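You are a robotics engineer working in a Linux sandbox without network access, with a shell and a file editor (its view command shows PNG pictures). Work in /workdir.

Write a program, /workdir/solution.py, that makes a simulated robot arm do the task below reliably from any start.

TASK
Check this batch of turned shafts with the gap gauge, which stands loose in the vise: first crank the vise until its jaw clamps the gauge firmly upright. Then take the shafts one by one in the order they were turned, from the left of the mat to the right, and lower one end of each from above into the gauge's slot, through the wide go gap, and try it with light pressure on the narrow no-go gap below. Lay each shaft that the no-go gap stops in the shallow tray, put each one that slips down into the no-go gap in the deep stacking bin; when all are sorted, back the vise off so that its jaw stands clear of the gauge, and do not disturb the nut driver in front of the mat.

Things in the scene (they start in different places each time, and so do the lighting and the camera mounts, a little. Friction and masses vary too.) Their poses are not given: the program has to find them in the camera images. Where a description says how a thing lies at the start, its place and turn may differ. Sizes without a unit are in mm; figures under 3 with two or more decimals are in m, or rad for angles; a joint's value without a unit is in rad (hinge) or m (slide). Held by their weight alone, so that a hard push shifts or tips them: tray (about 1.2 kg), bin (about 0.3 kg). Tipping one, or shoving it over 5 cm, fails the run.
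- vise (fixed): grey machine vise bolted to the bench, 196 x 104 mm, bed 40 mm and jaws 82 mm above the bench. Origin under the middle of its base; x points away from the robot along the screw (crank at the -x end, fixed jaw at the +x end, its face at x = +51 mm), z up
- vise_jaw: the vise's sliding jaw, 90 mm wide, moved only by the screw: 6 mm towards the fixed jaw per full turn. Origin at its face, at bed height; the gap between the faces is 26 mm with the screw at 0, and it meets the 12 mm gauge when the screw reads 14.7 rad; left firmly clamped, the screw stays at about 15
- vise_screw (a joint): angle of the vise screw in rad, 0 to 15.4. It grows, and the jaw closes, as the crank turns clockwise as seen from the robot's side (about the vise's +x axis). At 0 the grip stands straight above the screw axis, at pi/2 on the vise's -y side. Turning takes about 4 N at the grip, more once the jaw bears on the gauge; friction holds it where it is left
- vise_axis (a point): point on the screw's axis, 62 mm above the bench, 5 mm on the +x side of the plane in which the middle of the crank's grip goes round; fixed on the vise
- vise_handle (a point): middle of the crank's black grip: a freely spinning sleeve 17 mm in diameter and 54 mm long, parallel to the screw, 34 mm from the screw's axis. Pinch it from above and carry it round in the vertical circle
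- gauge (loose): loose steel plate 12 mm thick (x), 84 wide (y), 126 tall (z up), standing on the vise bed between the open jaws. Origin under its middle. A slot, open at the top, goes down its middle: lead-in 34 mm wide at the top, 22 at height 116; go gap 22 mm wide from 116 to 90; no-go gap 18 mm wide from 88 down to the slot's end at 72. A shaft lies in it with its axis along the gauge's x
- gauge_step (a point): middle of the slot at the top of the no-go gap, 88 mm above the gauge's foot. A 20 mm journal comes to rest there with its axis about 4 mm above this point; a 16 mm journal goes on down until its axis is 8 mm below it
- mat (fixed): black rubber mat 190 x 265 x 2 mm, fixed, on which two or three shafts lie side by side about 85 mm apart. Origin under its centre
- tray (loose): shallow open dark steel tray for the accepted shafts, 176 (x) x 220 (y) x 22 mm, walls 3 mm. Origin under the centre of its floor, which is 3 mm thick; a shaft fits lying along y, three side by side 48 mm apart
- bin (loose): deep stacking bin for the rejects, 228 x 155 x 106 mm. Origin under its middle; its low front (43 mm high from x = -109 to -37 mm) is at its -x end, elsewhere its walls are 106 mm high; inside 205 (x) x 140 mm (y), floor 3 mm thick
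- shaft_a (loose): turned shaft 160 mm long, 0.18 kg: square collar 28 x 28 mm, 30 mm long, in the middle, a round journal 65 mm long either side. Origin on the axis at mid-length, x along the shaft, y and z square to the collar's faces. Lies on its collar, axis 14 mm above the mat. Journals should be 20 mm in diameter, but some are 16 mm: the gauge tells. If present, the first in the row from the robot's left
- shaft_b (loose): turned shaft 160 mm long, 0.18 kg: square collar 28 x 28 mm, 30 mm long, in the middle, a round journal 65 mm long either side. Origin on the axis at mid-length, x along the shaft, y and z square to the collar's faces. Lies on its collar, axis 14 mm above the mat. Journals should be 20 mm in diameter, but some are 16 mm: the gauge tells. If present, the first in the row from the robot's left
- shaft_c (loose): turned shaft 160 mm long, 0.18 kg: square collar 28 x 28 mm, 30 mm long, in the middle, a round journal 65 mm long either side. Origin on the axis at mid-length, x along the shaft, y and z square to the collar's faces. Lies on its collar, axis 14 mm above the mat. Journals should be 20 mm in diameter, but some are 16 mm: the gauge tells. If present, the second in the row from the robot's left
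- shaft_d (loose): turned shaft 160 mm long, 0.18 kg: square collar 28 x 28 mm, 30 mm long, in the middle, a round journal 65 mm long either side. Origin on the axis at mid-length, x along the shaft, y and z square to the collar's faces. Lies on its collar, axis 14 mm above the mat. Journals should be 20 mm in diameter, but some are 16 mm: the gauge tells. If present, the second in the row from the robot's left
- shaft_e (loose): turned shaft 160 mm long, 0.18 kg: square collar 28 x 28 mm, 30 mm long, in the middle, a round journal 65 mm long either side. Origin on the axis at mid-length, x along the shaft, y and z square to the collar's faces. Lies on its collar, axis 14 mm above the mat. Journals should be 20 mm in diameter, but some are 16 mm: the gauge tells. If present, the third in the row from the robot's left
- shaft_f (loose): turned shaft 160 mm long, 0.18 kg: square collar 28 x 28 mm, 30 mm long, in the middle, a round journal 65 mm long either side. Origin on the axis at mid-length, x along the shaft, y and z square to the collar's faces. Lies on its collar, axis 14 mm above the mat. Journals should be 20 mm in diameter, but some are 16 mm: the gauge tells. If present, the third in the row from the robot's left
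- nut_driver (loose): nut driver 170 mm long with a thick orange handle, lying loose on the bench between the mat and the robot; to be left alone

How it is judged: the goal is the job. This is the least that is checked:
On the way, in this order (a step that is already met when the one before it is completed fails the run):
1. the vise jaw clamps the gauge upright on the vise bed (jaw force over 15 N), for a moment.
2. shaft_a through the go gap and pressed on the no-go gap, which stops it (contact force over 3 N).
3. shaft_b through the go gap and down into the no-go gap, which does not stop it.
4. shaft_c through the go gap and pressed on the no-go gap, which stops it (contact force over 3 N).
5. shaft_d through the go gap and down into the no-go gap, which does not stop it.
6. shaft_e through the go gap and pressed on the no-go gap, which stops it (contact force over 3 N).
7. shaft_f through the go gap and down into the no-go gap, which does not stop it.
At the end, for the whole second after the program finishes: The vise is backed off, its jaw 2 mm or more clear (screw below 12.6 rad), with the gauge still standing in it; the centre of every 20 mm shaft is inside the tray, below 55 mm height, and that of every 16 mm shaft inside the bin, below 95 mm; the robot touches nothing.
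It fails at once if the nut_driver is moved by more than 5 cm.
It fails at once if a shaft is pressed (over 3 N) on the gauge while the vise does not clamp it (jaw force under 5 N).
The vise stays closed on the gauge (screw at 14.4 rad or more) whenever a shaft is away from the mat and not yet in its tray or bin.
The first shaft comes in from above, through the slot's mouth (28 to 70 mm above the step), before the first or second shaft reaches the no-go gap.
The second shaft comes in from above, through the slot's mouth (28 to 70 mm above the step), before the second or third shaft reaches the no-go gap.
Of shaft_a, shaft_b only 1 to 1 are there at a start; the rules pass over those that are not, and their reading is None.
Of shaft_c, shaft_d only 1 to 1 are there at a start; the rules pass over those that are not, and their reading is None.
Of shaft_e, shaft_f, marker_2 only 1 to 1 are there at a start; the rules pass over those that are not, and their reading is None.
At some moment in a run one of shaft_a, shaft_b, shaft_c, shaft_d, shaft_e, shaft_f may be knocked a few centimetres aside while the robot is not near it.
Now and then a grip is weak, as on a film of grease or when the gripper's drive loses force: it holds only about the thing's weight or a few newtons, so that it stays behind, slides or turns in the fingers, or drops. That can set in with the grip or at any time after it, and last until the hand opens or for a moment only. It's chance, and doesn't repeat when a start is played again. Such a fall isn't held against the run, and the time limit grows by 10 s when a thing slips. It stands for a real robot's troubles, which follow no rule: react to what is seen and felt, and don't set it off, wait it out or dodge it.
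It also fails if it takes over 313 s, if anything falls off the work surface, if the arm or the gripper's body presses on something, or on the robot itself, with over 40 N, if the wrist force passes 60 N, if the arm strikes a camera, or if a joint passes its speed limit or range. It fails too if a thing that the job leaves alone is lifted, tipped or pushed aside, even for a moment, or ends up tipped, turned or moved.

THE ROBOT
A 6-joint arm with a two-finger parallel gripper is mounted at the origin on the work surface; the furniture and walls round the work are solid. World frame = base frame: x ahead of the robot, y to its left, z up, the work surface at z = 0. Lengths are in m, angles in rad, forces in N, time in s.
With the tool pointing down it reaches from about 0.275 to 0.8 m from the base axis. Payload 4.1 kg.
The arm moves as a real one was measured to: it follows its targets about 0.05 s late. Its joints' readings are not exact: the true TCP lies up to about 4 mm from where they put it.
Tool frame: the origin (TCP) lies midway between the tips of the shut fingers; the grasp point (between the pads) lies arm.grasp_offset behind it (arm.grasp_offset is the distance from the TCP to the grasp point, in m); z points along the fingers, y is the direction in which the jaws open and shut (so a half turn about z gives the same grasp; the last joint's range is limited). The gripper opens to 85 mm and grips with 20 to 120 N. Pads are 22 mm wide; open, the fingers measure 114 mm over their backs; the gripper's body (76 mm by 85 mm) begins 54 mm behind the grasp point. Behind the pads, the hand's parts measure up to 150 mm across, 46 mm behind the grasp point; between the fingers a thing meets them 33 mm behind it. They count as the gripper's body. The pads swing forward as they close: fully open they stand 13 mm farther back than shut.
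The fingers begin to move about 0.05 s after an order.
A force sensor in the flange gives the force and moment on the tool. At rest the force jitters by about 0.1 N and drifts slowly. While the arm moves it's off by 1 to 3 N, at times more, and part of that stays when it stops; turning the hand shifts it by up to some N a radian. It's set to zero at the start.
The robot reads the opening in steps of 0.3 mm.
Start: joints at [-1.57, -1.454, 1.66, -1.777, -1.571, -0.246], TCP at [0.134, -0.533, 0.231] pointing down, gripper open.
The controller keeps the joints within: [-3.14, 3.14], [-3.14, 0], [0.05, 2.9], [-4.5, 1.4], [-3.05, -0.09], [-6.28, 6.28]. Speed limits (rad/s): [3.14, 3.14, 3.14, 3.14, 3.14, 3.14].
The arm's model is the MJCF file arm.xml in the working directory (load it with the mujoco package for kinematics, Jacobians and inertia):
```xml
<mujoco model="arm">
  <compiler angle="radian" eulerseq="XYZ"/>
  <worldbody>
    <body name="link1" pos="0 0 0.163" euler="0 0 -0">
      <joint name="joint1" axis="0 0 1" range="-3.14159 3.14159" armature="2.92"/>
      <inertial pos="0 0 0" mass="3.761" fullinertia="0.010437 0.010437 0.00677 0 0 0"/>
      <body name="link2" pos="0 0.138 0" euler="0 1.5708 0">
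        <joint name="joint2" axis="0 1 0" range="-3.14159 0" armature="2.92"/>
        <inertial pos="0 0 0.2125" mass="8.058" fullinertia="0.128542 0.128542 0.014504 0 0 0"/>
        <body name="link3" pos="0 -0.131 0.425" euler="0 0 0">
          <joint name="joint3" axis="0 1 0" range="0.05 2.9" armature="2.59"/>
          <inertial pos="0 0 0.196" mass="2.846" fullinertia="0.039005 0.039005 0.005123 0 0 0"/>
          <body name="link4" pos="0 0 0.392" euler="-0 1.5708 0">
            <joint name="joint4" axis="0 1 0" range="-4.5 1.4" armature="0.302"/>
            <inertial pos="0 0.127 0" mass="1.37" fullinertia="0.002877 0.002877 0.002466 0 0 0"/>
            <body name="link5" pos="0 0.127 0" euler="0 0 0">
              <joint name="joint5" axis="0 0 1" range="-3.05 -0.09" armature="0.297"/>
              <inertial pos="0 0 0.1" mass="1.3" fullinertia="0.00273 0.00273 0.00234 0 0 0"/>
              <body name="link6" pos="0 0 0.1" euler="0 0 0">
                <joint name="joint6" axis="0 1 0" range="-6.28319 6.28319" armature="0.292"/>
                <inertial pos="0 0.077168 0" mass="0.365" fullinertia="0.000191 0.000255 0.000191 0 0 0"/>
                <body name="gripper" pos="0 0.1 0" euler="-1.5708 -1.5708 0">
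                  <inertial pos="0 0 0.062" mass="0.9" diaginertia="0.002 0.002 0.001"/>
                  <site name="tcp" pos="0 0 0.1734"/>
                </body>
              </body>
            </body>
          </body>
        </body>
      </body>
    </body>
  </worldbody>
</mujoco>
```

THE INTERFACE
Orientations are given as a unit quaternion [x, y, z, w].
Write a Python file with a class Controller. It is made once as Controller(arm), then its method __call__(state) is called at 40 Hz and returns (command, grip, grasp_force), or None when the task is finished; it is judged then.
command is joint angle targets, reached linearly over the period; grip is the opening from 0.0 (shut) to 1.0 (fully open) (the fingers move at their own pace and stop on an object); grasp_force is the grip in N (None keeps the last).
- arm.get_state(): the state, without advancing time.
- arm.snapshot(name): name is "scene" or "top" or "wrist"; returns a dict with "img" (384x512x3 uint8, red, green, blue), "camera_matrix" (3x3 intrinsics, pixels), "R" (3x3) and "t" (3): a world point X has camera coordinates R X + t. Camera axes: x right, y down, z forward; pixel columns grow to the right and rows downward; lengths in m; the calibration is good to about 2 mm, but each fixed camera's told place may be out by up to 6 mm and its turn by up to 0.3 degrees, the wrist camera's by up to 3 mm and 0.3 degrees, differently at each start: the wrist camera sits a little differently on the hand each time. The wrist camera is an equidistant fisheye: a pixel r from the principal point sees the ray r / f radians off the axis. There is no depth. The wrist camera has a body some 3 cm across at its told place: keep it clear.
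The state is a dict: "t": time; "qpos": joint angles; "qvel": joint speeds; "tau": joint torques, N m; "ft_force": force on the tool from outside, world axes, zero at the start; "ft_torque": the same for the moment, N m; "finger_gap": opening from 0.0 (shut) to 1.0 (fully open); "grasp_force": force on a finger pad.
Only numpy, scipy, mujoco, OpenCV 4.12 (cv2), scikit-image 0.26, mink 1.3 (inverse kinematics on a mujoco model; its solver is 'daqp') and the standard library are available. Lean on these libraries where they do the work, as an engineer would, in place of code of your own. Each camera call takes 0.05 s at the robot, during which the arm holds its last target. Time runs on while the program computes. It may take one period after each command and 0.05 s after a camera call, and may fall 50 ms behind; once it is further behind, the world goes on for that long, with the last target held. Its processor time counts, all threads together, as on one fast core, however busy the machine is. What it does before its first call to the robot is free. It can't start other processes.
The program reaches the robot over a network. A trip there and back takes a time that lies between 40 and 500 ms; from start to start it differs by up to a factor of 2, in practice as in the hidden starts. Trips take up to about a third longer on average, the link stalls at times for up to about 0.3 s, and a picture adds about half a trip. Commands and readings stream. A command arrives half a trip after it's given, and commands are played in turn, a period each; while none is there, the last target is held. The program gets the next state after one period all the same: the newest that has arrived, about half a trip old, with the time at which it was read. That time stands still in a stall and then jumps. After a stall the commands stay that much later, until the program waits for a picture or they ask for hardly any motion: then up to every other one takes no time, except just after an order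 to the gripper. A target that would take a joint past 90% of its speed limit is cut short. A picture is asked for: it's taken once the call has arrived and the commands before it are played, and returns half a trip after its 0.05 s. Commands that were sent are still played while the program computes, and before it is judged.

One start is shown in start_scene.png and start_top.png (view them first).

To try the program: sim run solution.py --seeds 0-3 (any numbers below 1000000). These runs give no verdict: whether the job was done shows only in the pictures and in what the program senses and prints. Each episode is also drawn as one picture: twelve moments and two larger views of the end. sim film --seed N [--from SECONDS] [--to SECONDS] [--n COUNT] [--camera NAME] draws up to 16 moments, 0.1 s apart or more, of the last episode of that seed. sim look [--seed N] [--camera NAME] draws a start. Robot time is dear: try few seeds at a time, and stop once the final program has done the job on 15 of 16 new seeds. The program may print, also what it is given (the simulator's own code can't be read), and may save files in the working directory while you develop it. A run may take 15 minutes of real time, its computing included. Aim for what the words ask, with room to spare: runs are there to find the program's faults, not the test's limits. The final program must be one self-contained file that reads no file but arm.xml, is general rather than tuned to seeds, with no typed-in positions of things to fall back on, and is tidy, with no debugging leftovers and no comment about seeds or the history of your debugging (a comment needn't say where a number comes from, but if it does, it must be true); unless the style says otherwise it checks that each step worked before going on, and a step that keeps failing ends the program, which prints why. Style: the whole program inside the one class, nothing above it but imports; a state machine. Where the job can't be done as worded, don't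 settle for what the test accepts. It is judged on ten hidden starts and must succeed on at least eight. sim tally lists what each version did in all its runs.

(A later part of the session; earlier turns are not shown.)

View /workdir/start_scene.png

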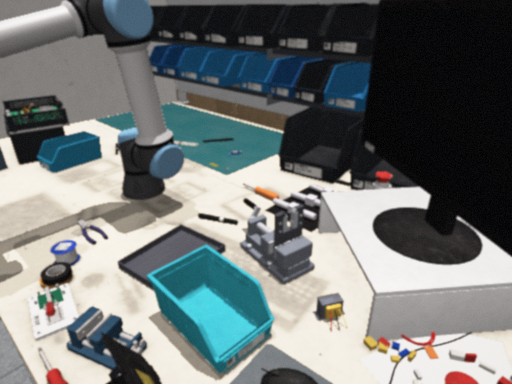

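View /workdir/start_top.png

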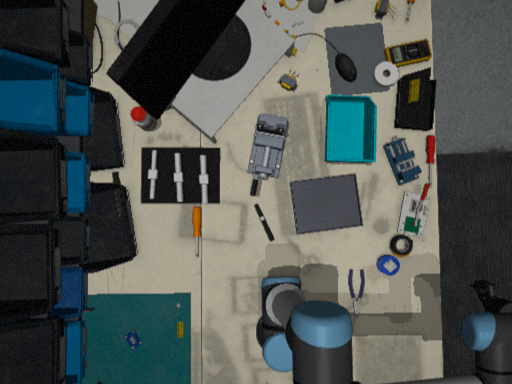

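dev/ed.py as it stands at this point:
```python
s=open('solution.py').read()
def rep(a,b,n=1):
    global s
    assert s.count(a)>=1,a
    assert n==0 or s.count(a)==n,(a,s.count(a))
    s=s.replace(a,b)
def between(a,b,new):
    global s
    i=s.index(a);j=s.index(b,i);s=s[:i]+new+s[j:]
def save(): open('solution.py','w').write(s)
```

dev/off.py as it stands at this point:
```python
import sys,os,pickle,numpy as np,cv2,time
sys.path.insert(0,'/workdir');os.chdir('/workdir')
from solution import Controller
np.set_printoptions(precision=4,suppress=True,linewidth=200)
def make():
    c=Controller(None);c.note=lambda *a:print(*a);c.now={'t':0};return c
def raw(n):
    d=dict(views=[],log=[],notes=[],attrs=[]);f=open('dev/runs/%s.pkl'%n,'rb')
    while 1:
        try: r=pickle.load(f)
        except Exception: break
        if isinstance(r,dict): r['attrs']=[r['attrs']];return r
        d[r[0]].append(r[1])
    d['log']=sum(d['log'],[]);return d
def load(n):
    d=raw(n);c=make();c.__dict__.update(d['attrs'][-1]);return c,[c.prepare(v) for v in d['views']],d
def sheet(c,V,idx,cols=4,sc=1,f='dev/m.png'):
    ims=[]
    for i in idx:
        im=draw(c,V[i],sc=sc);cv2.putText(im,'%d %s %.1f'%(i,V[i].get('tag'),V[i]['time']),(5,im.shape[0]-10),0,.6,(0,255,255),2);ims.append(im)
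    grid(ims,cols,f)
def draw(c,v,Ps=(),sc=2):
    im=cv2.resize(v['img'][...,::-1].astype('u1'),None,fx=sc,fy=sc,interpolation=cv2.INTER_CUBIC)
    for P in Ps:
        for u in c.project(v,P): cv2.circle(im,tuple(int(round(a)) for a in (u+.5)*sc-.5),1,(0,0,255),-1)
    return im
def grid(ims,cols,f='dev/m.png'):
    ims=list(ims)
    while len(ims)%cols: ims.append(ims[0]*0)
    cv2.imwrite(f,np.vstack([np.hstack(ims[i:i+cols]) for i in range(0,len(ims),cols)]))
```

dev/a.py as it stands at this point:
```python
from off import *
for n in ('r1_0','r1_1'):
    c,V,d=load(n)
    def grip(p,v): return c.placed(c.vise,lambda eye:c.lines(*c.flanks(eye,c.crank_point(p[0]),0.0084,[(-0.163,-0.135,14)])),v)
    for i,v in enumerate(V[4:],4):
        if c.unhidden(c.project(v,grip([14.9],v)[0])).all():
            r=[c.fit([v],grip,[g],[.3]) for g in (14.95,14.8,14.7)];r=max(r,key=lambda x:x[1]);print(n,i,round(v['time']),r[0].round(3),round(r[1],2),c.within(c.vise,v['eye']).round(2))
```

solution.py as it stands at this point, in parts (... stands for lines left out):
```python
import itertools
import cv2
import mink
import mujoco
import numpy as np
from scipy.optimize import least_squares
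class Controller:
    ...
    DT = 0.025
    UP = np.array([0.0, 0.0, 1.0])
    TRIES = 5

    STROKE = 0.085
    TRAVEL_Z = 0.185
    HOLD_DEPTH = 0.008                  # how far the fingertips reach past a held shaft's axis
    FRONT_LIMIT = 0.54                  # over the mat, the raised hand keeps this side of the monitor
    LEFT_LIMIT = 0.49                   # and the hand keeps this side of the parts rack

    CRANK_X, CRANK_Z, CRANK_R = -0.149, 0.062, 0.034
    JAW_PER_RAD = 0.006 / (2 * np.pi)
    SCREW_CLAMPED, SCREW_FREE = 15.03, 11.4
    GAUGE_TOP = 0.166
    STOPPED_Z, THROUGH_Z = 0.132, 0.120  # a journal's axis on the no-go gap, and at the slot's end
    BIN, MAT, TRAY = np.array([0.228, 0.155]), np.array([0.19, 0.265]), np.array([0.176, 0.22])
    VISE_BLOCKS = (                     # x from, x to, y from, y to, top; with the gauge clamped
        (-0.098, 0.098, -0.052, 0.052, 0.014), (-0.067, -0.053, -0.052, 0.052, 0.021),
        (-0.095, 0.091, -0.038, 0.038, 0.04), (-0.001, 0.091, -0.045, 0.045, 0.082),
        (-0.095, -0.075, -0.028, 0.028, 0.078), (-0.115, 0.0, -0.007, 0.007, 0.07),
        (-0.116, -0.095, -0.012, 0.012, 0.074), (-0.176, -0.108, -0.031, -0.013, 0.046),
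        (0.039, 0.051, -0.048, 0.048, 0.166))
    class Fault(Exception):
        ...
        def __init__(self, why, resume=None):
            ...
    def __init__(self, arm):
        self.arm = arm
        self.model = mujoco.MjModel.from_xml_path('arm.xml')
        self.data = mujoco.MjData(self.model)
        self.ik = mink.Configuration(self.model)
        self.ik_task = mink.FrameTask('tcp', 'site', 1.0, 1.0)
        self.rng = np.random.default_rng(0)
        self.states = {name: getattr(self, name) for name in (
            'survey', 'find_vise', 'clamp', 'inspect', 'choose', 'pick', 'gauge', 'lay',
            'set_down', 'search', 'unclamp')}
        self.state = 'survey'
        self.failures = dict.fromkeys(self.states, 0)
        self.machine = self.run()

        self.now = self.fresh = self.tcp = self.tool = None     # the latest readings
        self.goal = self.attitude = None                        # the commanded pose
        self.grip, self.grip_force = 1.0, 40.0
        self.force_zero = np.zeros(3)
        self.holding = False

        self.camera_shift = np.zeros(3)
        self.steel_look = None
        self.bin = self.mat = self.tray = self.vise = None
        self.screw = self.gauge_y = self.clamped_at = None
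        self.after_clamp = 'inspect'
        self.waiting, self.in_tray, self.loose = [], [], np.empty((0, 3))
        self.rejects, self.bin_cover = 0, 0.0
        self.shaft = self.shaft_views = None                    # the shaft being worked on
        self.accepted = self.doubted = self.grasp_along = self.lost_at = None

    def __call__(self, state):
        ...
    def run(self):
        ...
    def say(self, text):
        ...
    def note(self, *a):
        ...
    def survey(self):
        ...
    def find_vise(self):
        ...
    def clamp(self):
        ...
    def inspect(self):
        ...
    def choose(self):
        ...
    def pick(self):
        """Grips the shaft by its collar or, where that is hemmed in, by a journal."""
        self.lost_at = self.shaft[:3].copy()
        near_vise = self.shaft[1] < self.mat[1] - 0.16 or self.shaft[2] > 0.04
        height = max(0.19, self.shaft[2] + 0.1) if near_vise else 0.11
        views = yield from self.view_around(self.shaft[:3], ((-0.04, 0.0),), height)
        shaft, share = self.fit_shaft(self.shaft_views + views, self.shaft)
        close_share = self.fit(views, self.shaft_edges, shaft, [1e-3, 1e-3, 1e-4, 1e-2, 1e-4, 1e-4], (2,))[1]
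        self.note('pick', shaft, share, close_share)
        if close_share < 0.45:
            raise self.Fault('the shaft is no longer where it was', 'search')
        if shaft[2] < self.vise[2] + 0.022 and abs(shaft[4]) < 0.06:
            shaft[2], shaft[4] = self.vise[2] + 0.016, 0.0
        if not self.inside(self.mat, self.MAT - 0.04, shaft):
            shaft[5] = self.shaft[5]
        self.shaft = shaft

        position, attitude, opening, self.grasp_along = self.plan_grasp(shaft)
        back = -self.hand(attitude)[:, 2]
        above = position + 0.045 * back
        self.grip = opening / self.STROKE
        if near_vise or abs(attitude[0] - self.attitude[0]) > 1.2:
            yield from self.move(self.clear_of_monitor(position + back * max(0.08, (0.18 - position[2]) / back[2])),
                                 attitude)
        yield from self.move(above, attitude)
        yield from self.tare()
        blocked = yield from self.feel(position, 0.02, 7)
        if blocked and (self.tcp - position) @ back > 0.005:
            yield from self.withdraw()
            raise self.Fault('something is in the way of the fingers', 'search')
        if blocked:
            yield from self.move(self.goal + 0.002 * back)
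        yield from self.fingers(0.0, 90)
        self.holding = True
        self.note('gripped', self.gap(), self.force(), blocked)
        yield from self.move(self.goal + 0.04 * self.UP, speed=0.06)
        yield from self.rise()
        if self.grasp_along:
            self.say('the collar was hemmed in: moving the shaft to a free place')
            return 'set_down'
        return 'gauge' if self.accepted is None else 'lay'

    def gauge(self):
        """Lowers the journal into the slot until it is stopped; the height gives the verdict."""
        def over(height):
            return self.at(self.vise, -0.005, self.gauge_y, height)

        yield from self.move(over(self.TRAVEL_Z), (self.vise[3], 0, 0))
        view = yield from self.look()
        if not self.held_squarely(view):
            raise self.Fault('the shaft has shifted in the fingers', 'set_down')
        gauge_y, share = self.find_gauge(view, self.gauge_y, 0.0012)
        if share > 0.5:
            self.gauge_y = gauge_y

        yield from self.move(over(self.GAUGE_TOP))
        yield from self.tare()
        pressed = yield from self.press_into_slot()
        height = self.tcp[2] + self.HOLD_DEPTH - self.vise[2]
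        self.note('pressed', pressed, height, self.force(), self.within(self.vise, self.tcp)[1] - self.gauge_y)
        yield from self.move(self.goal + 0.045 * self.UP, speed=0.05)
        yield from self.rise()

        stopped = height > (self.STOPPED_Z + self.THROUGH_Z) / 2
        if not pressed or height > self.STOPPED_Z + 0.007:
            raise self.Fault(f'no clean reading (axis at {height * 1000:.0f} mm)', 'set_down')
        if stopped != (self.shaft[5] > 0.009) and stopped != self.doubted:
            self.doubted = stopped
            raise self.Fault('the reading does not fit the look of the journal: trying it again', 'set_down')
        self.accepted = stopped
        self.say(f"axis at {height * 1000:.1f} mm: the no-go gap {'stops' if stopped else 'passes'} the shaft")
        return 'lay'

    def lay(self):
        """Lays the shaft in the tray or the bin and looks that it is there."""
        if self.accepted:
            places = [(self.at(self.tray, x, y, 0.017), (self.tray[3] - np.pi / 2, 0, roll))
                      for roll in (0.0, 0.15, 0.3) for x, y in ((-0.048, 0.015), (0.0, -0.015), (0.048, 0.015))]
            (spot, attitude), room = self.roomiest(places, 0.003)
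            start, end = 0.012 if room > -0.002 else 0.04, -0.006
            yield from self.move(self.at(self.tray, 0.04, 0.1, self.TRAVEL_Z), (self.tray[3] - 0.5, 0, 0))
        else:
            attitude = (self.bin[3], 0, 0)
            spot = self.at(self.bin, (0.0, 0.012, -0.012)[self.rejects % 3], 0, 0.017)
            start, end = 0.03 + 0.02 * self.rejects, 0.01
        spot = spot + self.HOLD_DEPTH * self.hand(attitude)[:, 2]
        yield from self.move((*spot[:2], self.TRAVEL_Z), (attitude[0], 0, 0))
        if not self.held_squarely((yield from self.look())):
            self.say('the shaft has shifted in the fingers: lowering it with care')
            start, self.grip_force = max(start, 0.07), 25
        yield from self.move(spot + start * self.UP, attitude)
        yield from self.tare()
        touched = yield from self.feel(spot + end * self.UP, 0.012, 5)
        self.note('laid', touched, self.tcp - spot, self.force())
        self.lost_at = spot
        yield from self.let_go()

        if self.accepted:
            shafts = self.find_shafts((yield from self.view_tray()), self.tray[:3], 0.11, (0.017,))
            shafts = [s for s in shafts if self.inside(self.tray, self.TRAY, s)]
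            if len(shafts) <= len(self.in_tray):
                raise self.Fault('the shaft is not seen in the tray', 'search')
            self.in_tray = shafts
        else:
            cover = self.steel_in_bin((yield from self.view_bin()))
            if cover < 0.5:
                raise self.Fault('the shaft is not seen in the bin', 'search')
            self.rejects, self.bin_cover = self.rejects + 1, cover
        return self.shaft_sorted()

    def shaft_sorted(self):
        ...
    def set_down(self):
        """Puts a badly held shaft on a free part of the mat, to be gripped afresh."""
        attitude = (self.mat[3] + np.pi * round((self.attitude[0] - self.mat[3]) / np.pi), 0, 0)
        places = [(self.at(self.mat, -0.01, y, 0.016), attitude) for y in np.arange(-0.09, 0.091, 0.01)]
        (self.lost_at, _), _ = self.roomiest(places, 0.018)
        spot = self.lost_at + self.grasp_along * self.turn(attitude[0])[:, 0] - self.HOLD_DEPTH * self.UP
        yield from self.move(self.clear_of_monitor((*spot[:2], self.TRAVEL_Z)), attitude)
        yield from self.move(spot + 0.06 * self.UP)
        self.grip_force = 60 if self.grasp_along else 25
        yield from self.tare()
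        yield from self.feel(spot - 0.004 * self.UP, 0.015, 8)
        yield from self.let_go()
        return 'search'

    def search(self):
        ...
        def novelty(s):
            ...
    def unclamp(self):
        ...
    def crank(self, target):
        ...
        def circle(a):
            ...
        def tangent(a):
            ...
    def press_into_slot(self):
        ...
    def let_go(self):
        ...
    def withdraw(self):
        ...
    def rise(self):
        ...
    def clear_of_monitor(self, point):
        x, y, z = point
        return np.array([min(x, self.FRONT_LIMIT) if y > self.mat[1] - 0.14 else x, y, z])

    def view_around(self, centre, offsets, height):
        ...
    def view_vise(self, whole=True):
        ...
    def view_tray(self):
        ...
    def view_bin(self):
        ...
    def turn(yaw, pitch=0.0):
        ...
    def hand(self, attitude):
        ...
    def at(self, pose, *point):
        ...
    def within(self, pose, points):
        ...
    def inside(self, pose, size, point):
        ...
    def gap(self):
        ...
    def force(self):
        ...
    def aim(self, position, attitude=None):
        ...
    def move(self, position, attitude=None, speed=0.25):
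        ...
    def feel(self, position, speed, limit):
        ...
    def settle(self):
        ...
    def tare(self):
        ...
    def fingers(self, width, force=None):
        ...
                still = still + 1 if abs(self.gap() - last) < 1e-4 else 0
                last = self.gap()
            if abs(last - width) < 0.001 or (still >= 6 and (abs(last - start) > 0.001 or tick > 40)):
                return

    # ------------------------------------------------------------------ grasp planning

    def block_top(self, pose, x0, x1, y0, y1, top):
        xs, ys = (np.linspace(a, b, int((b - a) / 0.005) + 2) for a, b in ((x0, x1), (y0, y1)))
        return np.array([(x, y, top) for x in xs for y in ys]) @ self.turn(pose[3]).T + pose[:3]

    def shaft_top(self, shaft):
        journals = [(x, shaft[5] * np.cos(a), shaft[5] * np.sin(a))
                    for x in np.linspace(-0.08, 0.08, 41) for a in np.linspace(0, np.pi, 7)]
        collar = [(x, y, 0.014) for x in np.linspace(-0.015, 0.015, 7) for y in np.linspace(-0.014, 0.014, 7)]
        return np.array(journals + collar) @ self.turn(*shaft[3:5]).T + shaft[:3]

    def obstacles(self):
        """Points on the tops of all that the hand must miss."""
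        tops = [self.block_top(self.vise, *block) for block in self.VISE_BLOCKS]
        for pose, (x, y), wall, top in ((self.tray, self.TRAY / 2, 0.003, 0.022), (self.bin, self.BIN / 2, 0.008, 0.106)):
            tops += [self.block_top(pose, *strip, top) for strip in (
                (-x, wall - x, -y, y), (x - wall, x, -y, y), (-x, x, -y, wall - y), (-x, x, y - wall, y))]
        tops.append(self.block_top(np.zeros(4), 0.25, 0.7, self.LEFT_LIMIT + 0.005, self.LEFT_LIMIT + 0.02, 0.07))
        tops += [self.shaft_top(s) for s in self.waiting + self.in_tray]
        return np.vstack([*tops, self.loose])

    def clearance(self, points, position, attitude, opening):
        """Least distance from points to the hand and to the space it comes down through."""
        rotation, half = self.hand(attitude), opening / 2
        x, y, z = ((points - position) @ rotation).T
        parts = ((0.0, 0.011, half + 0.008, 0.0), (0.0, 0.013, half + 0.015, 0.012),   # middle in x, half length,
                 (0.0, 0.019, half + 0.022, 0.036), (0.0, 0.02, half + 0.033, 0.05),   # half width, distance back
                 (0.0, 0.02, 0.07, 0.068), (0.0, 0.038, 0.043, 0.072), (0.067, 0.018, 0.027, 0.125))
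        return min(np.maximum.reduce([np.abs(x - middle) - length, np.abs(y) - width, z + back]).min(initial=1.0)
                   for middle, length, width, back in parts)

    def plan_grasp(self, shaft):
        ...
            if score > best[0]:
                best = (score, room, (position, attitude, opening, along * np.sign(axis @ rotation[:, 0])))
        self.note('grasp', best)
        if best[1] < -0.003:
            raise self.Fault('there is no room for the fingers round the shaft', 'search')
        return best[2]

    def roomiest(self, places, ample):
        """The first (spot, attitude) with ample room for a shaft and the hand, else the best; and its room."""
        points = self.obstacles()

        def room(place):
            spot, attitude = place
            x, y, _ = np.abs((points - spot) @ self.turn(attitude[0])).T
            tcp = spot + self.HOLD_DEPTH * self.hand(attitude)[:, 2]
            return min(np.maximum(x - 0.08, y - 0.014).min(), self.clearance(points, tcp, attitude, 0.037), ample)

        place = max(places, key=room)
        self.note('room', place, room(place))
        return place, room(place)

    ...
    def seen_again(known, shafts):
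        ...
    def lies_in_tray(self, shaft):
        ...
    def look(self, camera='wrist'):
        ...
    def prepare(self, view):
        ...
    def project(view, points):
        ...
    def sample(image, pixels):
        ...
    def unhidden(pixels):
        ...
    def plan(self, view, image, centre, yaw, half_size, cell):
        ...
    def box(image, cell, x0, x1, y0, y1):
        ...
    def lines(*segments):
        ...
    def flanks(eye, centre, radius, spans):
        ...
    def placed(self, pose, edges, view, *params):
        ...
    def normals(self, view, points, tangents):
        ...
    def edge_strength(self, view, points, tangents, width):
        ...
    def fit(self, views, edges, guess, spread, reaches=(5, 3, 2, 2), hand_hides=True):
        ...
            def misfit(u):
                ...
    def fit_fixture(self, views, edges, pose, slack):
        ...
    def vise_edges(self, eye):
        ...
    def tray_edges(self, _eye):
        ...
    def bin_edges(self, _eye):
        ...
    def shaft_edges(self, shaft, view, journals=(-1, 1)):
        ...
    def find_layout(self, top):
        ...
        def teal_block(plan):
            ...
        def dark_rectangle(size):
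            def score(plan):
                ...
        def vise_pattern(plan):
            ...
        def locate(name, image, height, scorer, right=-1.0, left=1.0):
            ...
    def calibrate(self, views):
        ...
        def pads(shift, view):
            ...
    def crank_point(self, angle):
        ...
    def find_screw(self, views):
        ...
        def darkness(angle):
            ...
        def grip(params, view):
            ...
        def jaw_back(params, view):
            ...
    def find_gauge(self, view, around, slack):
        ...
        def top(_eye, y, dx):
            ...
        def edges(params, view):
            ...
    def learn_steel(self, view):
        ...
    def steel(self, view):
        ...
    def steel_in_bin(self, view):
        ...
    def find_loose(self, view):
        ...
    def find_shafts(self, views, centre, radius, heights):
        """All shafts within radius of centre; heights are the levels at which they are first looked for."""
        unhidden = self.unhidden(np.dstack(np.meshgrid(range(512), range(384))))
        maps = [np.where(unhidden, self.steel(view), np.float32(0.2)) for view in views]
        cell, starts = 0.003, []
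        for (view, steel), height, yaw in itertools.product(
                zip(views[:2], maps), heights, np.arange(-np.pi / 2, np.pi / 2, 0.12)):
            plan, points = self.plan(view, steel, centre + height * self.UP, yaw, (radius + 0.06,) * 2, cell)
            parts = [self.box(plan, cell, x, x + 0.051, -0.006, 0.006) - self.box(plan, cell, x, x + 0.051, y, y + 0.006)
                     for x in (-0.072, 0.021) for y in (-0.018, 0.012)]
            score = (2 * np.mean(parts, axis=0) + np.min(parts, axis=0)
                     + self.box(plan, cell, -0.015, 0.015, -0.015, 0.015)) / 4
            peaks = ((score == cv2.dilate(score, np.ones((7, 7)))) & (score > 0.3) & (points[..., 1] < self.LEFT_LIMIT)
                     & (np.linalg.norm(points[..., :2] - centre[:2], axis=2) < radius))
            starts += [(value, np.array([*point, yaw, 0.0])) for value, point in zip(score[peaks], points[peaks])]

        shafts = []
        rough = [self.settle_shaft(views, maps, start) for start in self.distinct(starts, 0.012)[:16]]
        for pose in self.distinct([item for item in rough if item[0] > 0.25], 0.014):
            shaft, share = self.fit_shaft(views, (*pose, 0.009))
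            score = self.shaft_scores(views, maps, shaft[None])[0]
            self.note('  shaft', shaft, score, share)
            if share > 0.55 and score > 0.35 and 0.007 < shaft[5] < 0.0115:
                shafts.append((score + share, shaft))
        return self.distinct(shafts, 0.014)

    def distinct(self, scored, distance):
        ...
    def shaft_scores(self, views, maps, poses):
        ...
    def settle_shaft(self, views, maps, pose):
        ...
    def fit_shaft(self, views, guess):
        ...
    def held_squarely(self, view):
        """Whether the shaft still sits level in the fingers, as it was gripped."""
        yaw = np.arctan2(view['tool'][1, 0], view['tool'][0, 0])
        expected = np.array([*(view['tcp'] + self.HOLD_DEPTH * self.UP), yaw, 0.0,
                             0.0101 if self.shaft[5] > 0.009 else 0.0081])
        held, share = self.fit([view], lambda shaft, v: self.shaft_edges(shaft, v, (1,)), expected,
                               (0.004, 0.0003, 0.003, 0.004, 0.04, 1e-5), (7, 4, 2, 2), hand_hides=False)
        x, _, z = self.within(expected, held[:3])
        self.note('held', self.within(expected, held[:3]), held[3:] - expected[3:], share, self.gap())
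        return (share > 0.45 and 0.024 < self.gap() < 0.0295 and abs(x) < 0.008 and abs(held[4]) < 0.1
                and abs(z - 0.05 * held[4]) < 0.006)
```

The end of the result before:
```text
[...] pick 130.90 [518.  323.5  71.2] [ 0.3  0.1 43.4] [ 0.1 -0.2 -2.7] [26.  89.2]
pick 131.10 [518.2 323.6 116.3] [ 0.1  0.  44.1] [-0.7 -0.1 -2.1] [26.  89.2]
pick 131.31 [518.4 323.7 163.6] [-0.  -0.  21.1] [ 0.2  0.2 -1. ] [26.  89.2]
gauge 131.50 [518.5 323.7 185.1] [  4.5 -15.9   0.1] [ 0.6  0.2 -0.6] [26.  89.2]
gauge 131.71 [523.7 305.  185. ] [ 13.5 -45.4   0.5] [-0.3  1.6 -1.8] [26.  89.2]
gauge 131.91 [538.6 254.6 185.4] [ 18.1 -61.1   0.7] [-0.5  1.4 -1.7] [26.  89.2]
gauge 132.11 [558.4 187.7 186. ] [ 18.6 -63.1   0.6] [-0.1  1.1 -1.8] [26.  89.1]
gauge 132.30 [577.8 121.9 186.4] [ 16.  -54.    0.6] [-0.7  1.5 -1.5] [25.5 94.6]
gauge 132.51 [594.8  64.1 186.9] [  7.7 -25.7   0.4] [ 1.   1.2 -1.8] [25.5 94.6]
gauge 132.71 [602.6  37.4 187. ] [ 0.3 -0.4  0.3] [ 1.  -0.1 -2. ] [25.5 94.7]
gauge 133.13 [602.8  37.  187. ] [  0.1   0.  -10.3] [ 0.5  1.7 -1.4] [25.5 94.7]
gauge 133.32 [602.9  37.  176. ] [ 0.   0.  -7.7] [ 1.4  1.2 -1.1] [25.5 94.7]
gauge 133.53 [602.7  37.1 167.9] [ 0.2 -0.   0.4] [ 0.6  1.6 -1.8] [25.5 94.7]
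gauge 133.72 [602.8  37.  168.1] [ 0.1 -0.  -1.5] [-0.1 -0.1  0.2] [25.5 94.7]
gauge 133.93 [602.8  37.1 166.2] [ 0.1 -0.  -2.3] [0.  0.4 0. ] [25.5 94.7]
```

```bash
cd /workdir; cat > dev/x.py <<'E'
from ed import *
between("    FRONT_LIMIT","\n    CRANK_X",'''
    # The furniture beside the mat, which the hand keeps out of.
    OPEN_SPACE = (0.54, 0.44)           # greatest x (over the mat) and y of the raised hand
    FURNITURE_EDGES = (
        *(((0.255, 0.468, z), (0.485, 0.505, z)) for z in (0.01, 0.03, 0.05, 0.068)),       # parts bins
        *(((0.485, 0.505, z), (0.75, 0.535, z)) for z in (0.01, 0.03, 0.05, 0.068)),
        ((0.25, 0.53, 0.25), (0.75, 0.53, 0.25)),                                           # shelf
        ((0.624, 0.208, 0.126), (0.76, 0.35, 0.126)), ((0.624, 0.208, 0.126), (0.76, 0.09, 0.126)),  # riser
        ((0.624, 0.208, 0.0), (0.624, 0.208, 0.126)),
        ((0.65, 0.355, 0.23), (0.76, 0.27, 0.23)), ((0.65, 0.355, 0.23), (0.75, 0.45, 0.23)))        # monitor
''')
rep("self.accepted = self.doubted = self.grasp_along = self.lost_at = None","self.accepted = self.doubted = self.lost_at = None\n        self.grasp = self.in_tool = None                        # how it is held, and where in the tool's frame")
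rep("clear_of_monitor","in_the_open",0)
rep("""        return np.array([min(x, self.FRONT_LIMIT) if y > self.mat[1] - 0.14 else x, y, z])""",
"""        return np.array([min(x, self.OPEN_SPACE[0]) if y > self.mat[1] - 0.14 else x, min(y, self.OPEN_SPACE[1]), z])""")
rep('''"""Grips the shaft by its collar or, where that is hemmed in, by a journal."""''','''"""Grips the shaft by its collar's flats or, where those are hemmed in, in a way that will free it."""''')
between("        position, attitude, opening, self.grasp_along","    def gauge(self)",'''        self.grasp, position, attitude, opening = self.plan_grasp(shaft)
        self.in_tool = (shaft[:3] - position) @ self.hand(attitude)
        back = -self.hand(attitude)[:, 2]
        self.grip = opening / self.STROKE
        if near_vise or np.abs(attitude - self.attitude).max() > 0.6:
            yield from self.rise()
            yield from self.move(self.in_the_open(position + back * max(0.08, (0.18 - position[2]) / back[2])), attitude)
        by_touch = self.grasp == 'shoulders'
        yield from self.move(position + (0.02 if by_touch else 0.035) * back, attitude)
        yield from self.tare()
        if by_touch:
            touched = yield from self.feel(position - 0.008 * back, 0.008, 4)
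        else:
            touched = yield from self.feel(position, 0.02, 7)
        if touched and (self.tcp - position) @ back > 0.005:
            yield from self.withdraw()
            raise self.Fault('something is in the way of the fingers', 'search')
        if touched:
            yield from self.move(self.goal + (0.0007 if by_touch else 0.002) * back)
        yield from self.fingers(0.0, 50 if by_touch else 90)
        self.holding = True
        self.note('gripped', self.gap(), self.force(), touched, self.tcp - position)
        yield from self.move(self.goal + 0.04 * back, speed=0.06)
        yield from self.rise()
        if self.grasp != 'flats':
            self.say(f'the shaft was hemmed in: moving it to a free place by its {self.grasp}')
            return 'set_down'
        return 'gauge' if self.accepted is None else 'lay'

''')
rep("start, self.grip_force = max(start, 0.07), 25","start = max(start, 0.06)")
between("        attitude = (self.mat[3] + np.pi * round","        yield from self.let_go()",'''        places = [(self.at(self.mat, -0.01, y, 0.016), (self.mat[3], 0, 0)) for y in np.arange(-0.09, 0.091, 0.01)]
        (self.lost_at, _), _ = self.roomiest(places, 0.018)
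        yaw = self.mat[3] + (np.pi / 2 if self.grasp == 'shoulders' else 0)
        attitude = (yaw + np.pi * round((self.attitude[0] - yaw) / np.pi), 0, 0)
        spot = self.lost_at - self.hand(attitude) @ self.in_tool
        yield from self.move(self.in_the_open((*spot[:2], self.TRAVEL_Z)), attitude)
        yield from self.move(spot + (0.05 if self.grasp == 'flats' else 0.025) * self.UP)
        yield from self.tare()
        yield from self.feel(spot - 0.004 * self.UP, 0.016, 6)
''')
between("    def block_top","    def shaft_top",'''    def block(self, pose, x0, x1, y0, y1, top):
        """Points on the top and the sides of a block that stands on the bench."""
        xs, ys = (np.linspace(a, b, int((b - a) / 0.006) + 2) for a, b in ((x0, x1), (y0, y1)))
        points = np.stack(np.meshgrid(xs, ys, np.arange(top, 0.004, -0.02), indexing='ij'), axis=-1)
        surface = np.ones(points.shape[:3], bool)
        surface[1:-1, 1:-1, 1:] = False
        return points[surface] @ self.turn(pose[3]).T + pose[:3]

''')
rep("self.block_top(self.vise","self.block(self.vise");rep("self.block_top(pose","self.block(pose")
between("        tops.append(self.block_top","        tops += [self.shaft_top","        tops.append(self.lines(*[(start, end, 50) for start, end in self.FURNITURE_EDGES])[0])\n")
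rep("Points on the tops of all that","Points on all that")
between("        parts = ((0.0, 0.011","    def roomiest",'''        parts = (   # middle in x, half length in x, half width in y, distance behind the fingertips
            (0.0, 0.011, half + 0.008, 0.0), (0.0, 0.013, half + 0.015, 0.012), (0.0, 0.019, half + 0.022, 0.036),
            (0.0, 0.02, half + 0.033, 0.05), (0.0, 0.02, 0.07, 0.068), (0.0, 0.038, 0.043, 0.072),
            (0.067, 0.018, 0.027, 0.125), (0.0, 0.055, 0.055, 0.17))
        return min(np.maximum(np.maximum(np.abs(x - middle) - length, np.abs(y) - width), z + back).min(initial=1.0)
                   for middle, length, width, back in parts)

    def grasps(self, shaft):
        """Ways to grip a shaft: (cost in metres of room, kind, position, attitude, width)."""
        yaw, pitch = shaft[3], np.clip(shaft[4], -0.6, 0.6)
        if abs(yaw) > np.pi / 2:
            yaw, pitch = yaw - np.copysign(np.pi, yaw), -pitch
        ways = ((0.0, yaw, pitch), (0.0008, yaw - np.copysign(np.pi, yaw), -pitch))
        for cost, *attitude in ways:
            attitude = np.array([*attitude, 0.0])
            yield cost, 'flats', shaft[:3] + self.HOLD_DEPTH * self.hand(attitude)[:, 2], attitude, 0.028
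        for (cost, *attitude), along, roll in itertools.product(
                ways, (0.03, -0.03, 0.045, -0.045, 0.065, -0.065), (0.0, 0.2, -0.2, 0.4, -0.4)):
            attitude = np.array([*attitude, roll])
            position = (shaft[:3] + along * self.turn(*shaft[3:5])[:, 0]
                        + (0.007 - 0.008 * abs(roll)) * self.hand(attitude)[:, 2])
            yield cost + 0.002 + 0.012 * abs(along) + 0.003 * abs(roll), 'journal', position, attitude, 2 * shaft[5]
        if abs(pitch) < 0.15:
            for side, lean in itertools.product((-1, 1), (0.0, 0.2, -0.2, 0.35, -0.35, 0.5, -0.5)):
                attitude = np.array([yaw + side * np.pi / 2, lean, -side * pitch])
                position = shaft[:3] - shaft[5] * self.hand(attitude)[:, 2]
                yield 0.003 + 0.002 * abs(lean), 'shoulders', position, attitude, 0.03

    def plan_grasp(self, shaft):
        """The plainest grasp with room round it: (kind, position, attitude, opening)."""
        points = self.obstacles()
        points = points[np.linalg.norm(points[:, :2] - shaft[:2], axis=1) < 0.2]
        ample, best = 0.004, (-np.inf, None)
        for (cost, kind, position, attitude, width), play in itertools.product(self.grasps(shaft), (0.018, 0.011, 0.006)):
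            cost += 0.08 * (0.018 - play) + self.rng.uniform(0, 0.001) * self.failures['pick']
            if ample - cost <= best[0]:
                continue
            opening = width + play
            over_bench = position[2] - self.vise[2] - np.abs(self.hand(attitude)[2, :2]) @ (0.011, opening / 2 + 0.008)
            room = min(self.clearance(points, position, attitude, opening), over_bench, ample)
            if room - cost > best[0]:
                best = (room - cost, room, (kind, position, attitude, opening))
        self.note('grasp', best)
        if best[1] < -0.004:
            raise self.Fault('there is no room for the fingers round the shaft', 'search')
        return best[2]

''')
rep(""" & (points[..., 1] < self.LEFT_LIMIT)""","")
between("        held, share = self.fit([view]","        x, _, z =","""        held, share = max((self.fit([view], lambda shaft, v: self.shaft_edges(shaft, v, (1,)),
                                    expected - (0, 0, sag, 0, 0, 0), (0.004, 0.0003, 0.002, 0.004, 0.03, 1e-5),
                                    (6, 3, 2), hand_hides=False) for sag in (0.0, 0.005, 0.01)), key=lambda fit: fit[1])
""")
save()
E
python dev/x.py; cat > dev/a.py <<'E'
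from off import *
c,V,d=load('d2_0');c.loose=np.empty((0,3));c.failures['pick']=0
for sh in ([0.5281,0.4946,0.0164,0.128,0,0.01],[0.48,0.47,0.0164,0.1,0,0.01],[0.45,0.45,0.0164,0.4,0,0.01],[0.45,0.435,0.0164,0.,0,0.01],[0.6,0.36,0.0164,0.,0,0.01],[0.61,0.22,0.0164,0.3,0,0.01],
  [*c.at(c.vise,0,.068,.014),c.vise[3],0,.01],[*c.at(c.vise,-.04,.068,.014),c.vise[3],0,.01],[*c.at(c.vise,0,-.075,.014),c.vise[3],0,.01]):
    t=time.time()
    try: c.plan_grasp(np.array(sh))
    except Exception as e: print(e)
    print(round(time.time()-t,2))
for yaw,pitch in ((.3,.1),):
  for g in c.grasps(np.array([0,0,0,yaw,pitch,.01])):
    if g[1]=='shoulders': print(c.hand(g[3])[:,1]@c.turn(yaw,pitch)[:,0],end=' ')
c,V,d=load('d1_0')
for i,r in ((13,.01),(18,.01),(25,.01),(34,.008),(35,.008)):
    c.shaft=np.array([0,0,0,0,0,r]);c.now={'finger_gap':V[i]['gap']/.085};print(c.held_squarely(V[i]))
E
python dev/a.py | sed 's/np.float64//g; s/array//g'
```

View /workdir/pics/part_2_0.png

```text
grasp (0.0005999999999999998, 0.004, ('shoulders', ([0.5284, 0.4926, 0.0262]), ([-1.4428,  0.2   ,  0.    ]), 0.048))
0.02
grasp (0.0005999999999999998, 0.004, ('shoulders', ([0.4802, 0.468 , 0.0262]), ([-1.4708,  0.2   ,  0.    ]), 0.048))
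0.02
grasp (0.00146, 0.004, ('journal', ([0.4086, 0.4325, 0.0094]), ([0.4, 0. , 0. ]), (0.038)))
0.01
grasp (0.004, 0.004, ('flats', ([0.45  , 0.435 , 0.0084]), ([0., 0., 0.]), 0.046))
0.0
grasp (0.0002999999999999999, 0.004, ('shoulders', ([0.6   , 0.3634, 0.0258]), ([-1.5708, -0.35  ,  0.    ]), 0.048))
0.02
grasp (0.0008599999999999997, 0.004, ('journal', ([0.5673, 0.2057, 0.0111]), ([ 0.3,  0. , -0.2]), (0.038)))
0.01
grasp ((-0.0029978169656926235), (0.0023221830343073766), ('journal', ([0.5532, 0.1618, 0.0121]), ([-3.0792, -0.    ,  0.4   ]), (0.026000000000000002)))
0.03
grasp (0.0005999999999999998, 0.004, ('shoulders', ([0.543 , 0.1646, 0.0254]), ([-1.5084, -0.2   ,  0.    ]), 0.048))
0.03
grasp (0.0005999999999999998, 0.004, ('shoulders', ([0.5921, 0.0204, 0.0254]), ([-1.5084,  0.2   ,  0.    ]), 0.048))
0.03
-0.9800665778412416 -0.9802652485007214 -0.9802652485007213 -0.9806708324958184 -0.9806708324958183 -0.9812866770779581 -0.981286677077958 0.9800665778412416 0.9802652485007213 0.9802652485007213 0.9806708324958183 0.9806708324958183 0.981286677077958 0.981286677077958 held [ 0.0001 -0.0001 -0.0057] [ 0.0085 -0.0627  0.    ] 0.7241379310344828 0.02600263466042155
True
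held [-0.0013 -0.0004 -0.004 ] [-0.0033 -0.027   0.    ] 0.6206896551724138 0.03147687353629977
False
held [ 0.0001 -0.0001 -0.0055] [ 0.0096 -0.0716  0.    ] 0.7931034482758621 0.02600263466042155
True
held [-0.0007  0.0008 -0.0068] [-0.003  -0.0319 -0.    ] 0.8103448275862069 0.025455210772833723
True
held [-0.     -0.     -0.0139] [ 0.0059 -0.061   0.    ] 0.8275862068965517 0.025455210772833723
False
```

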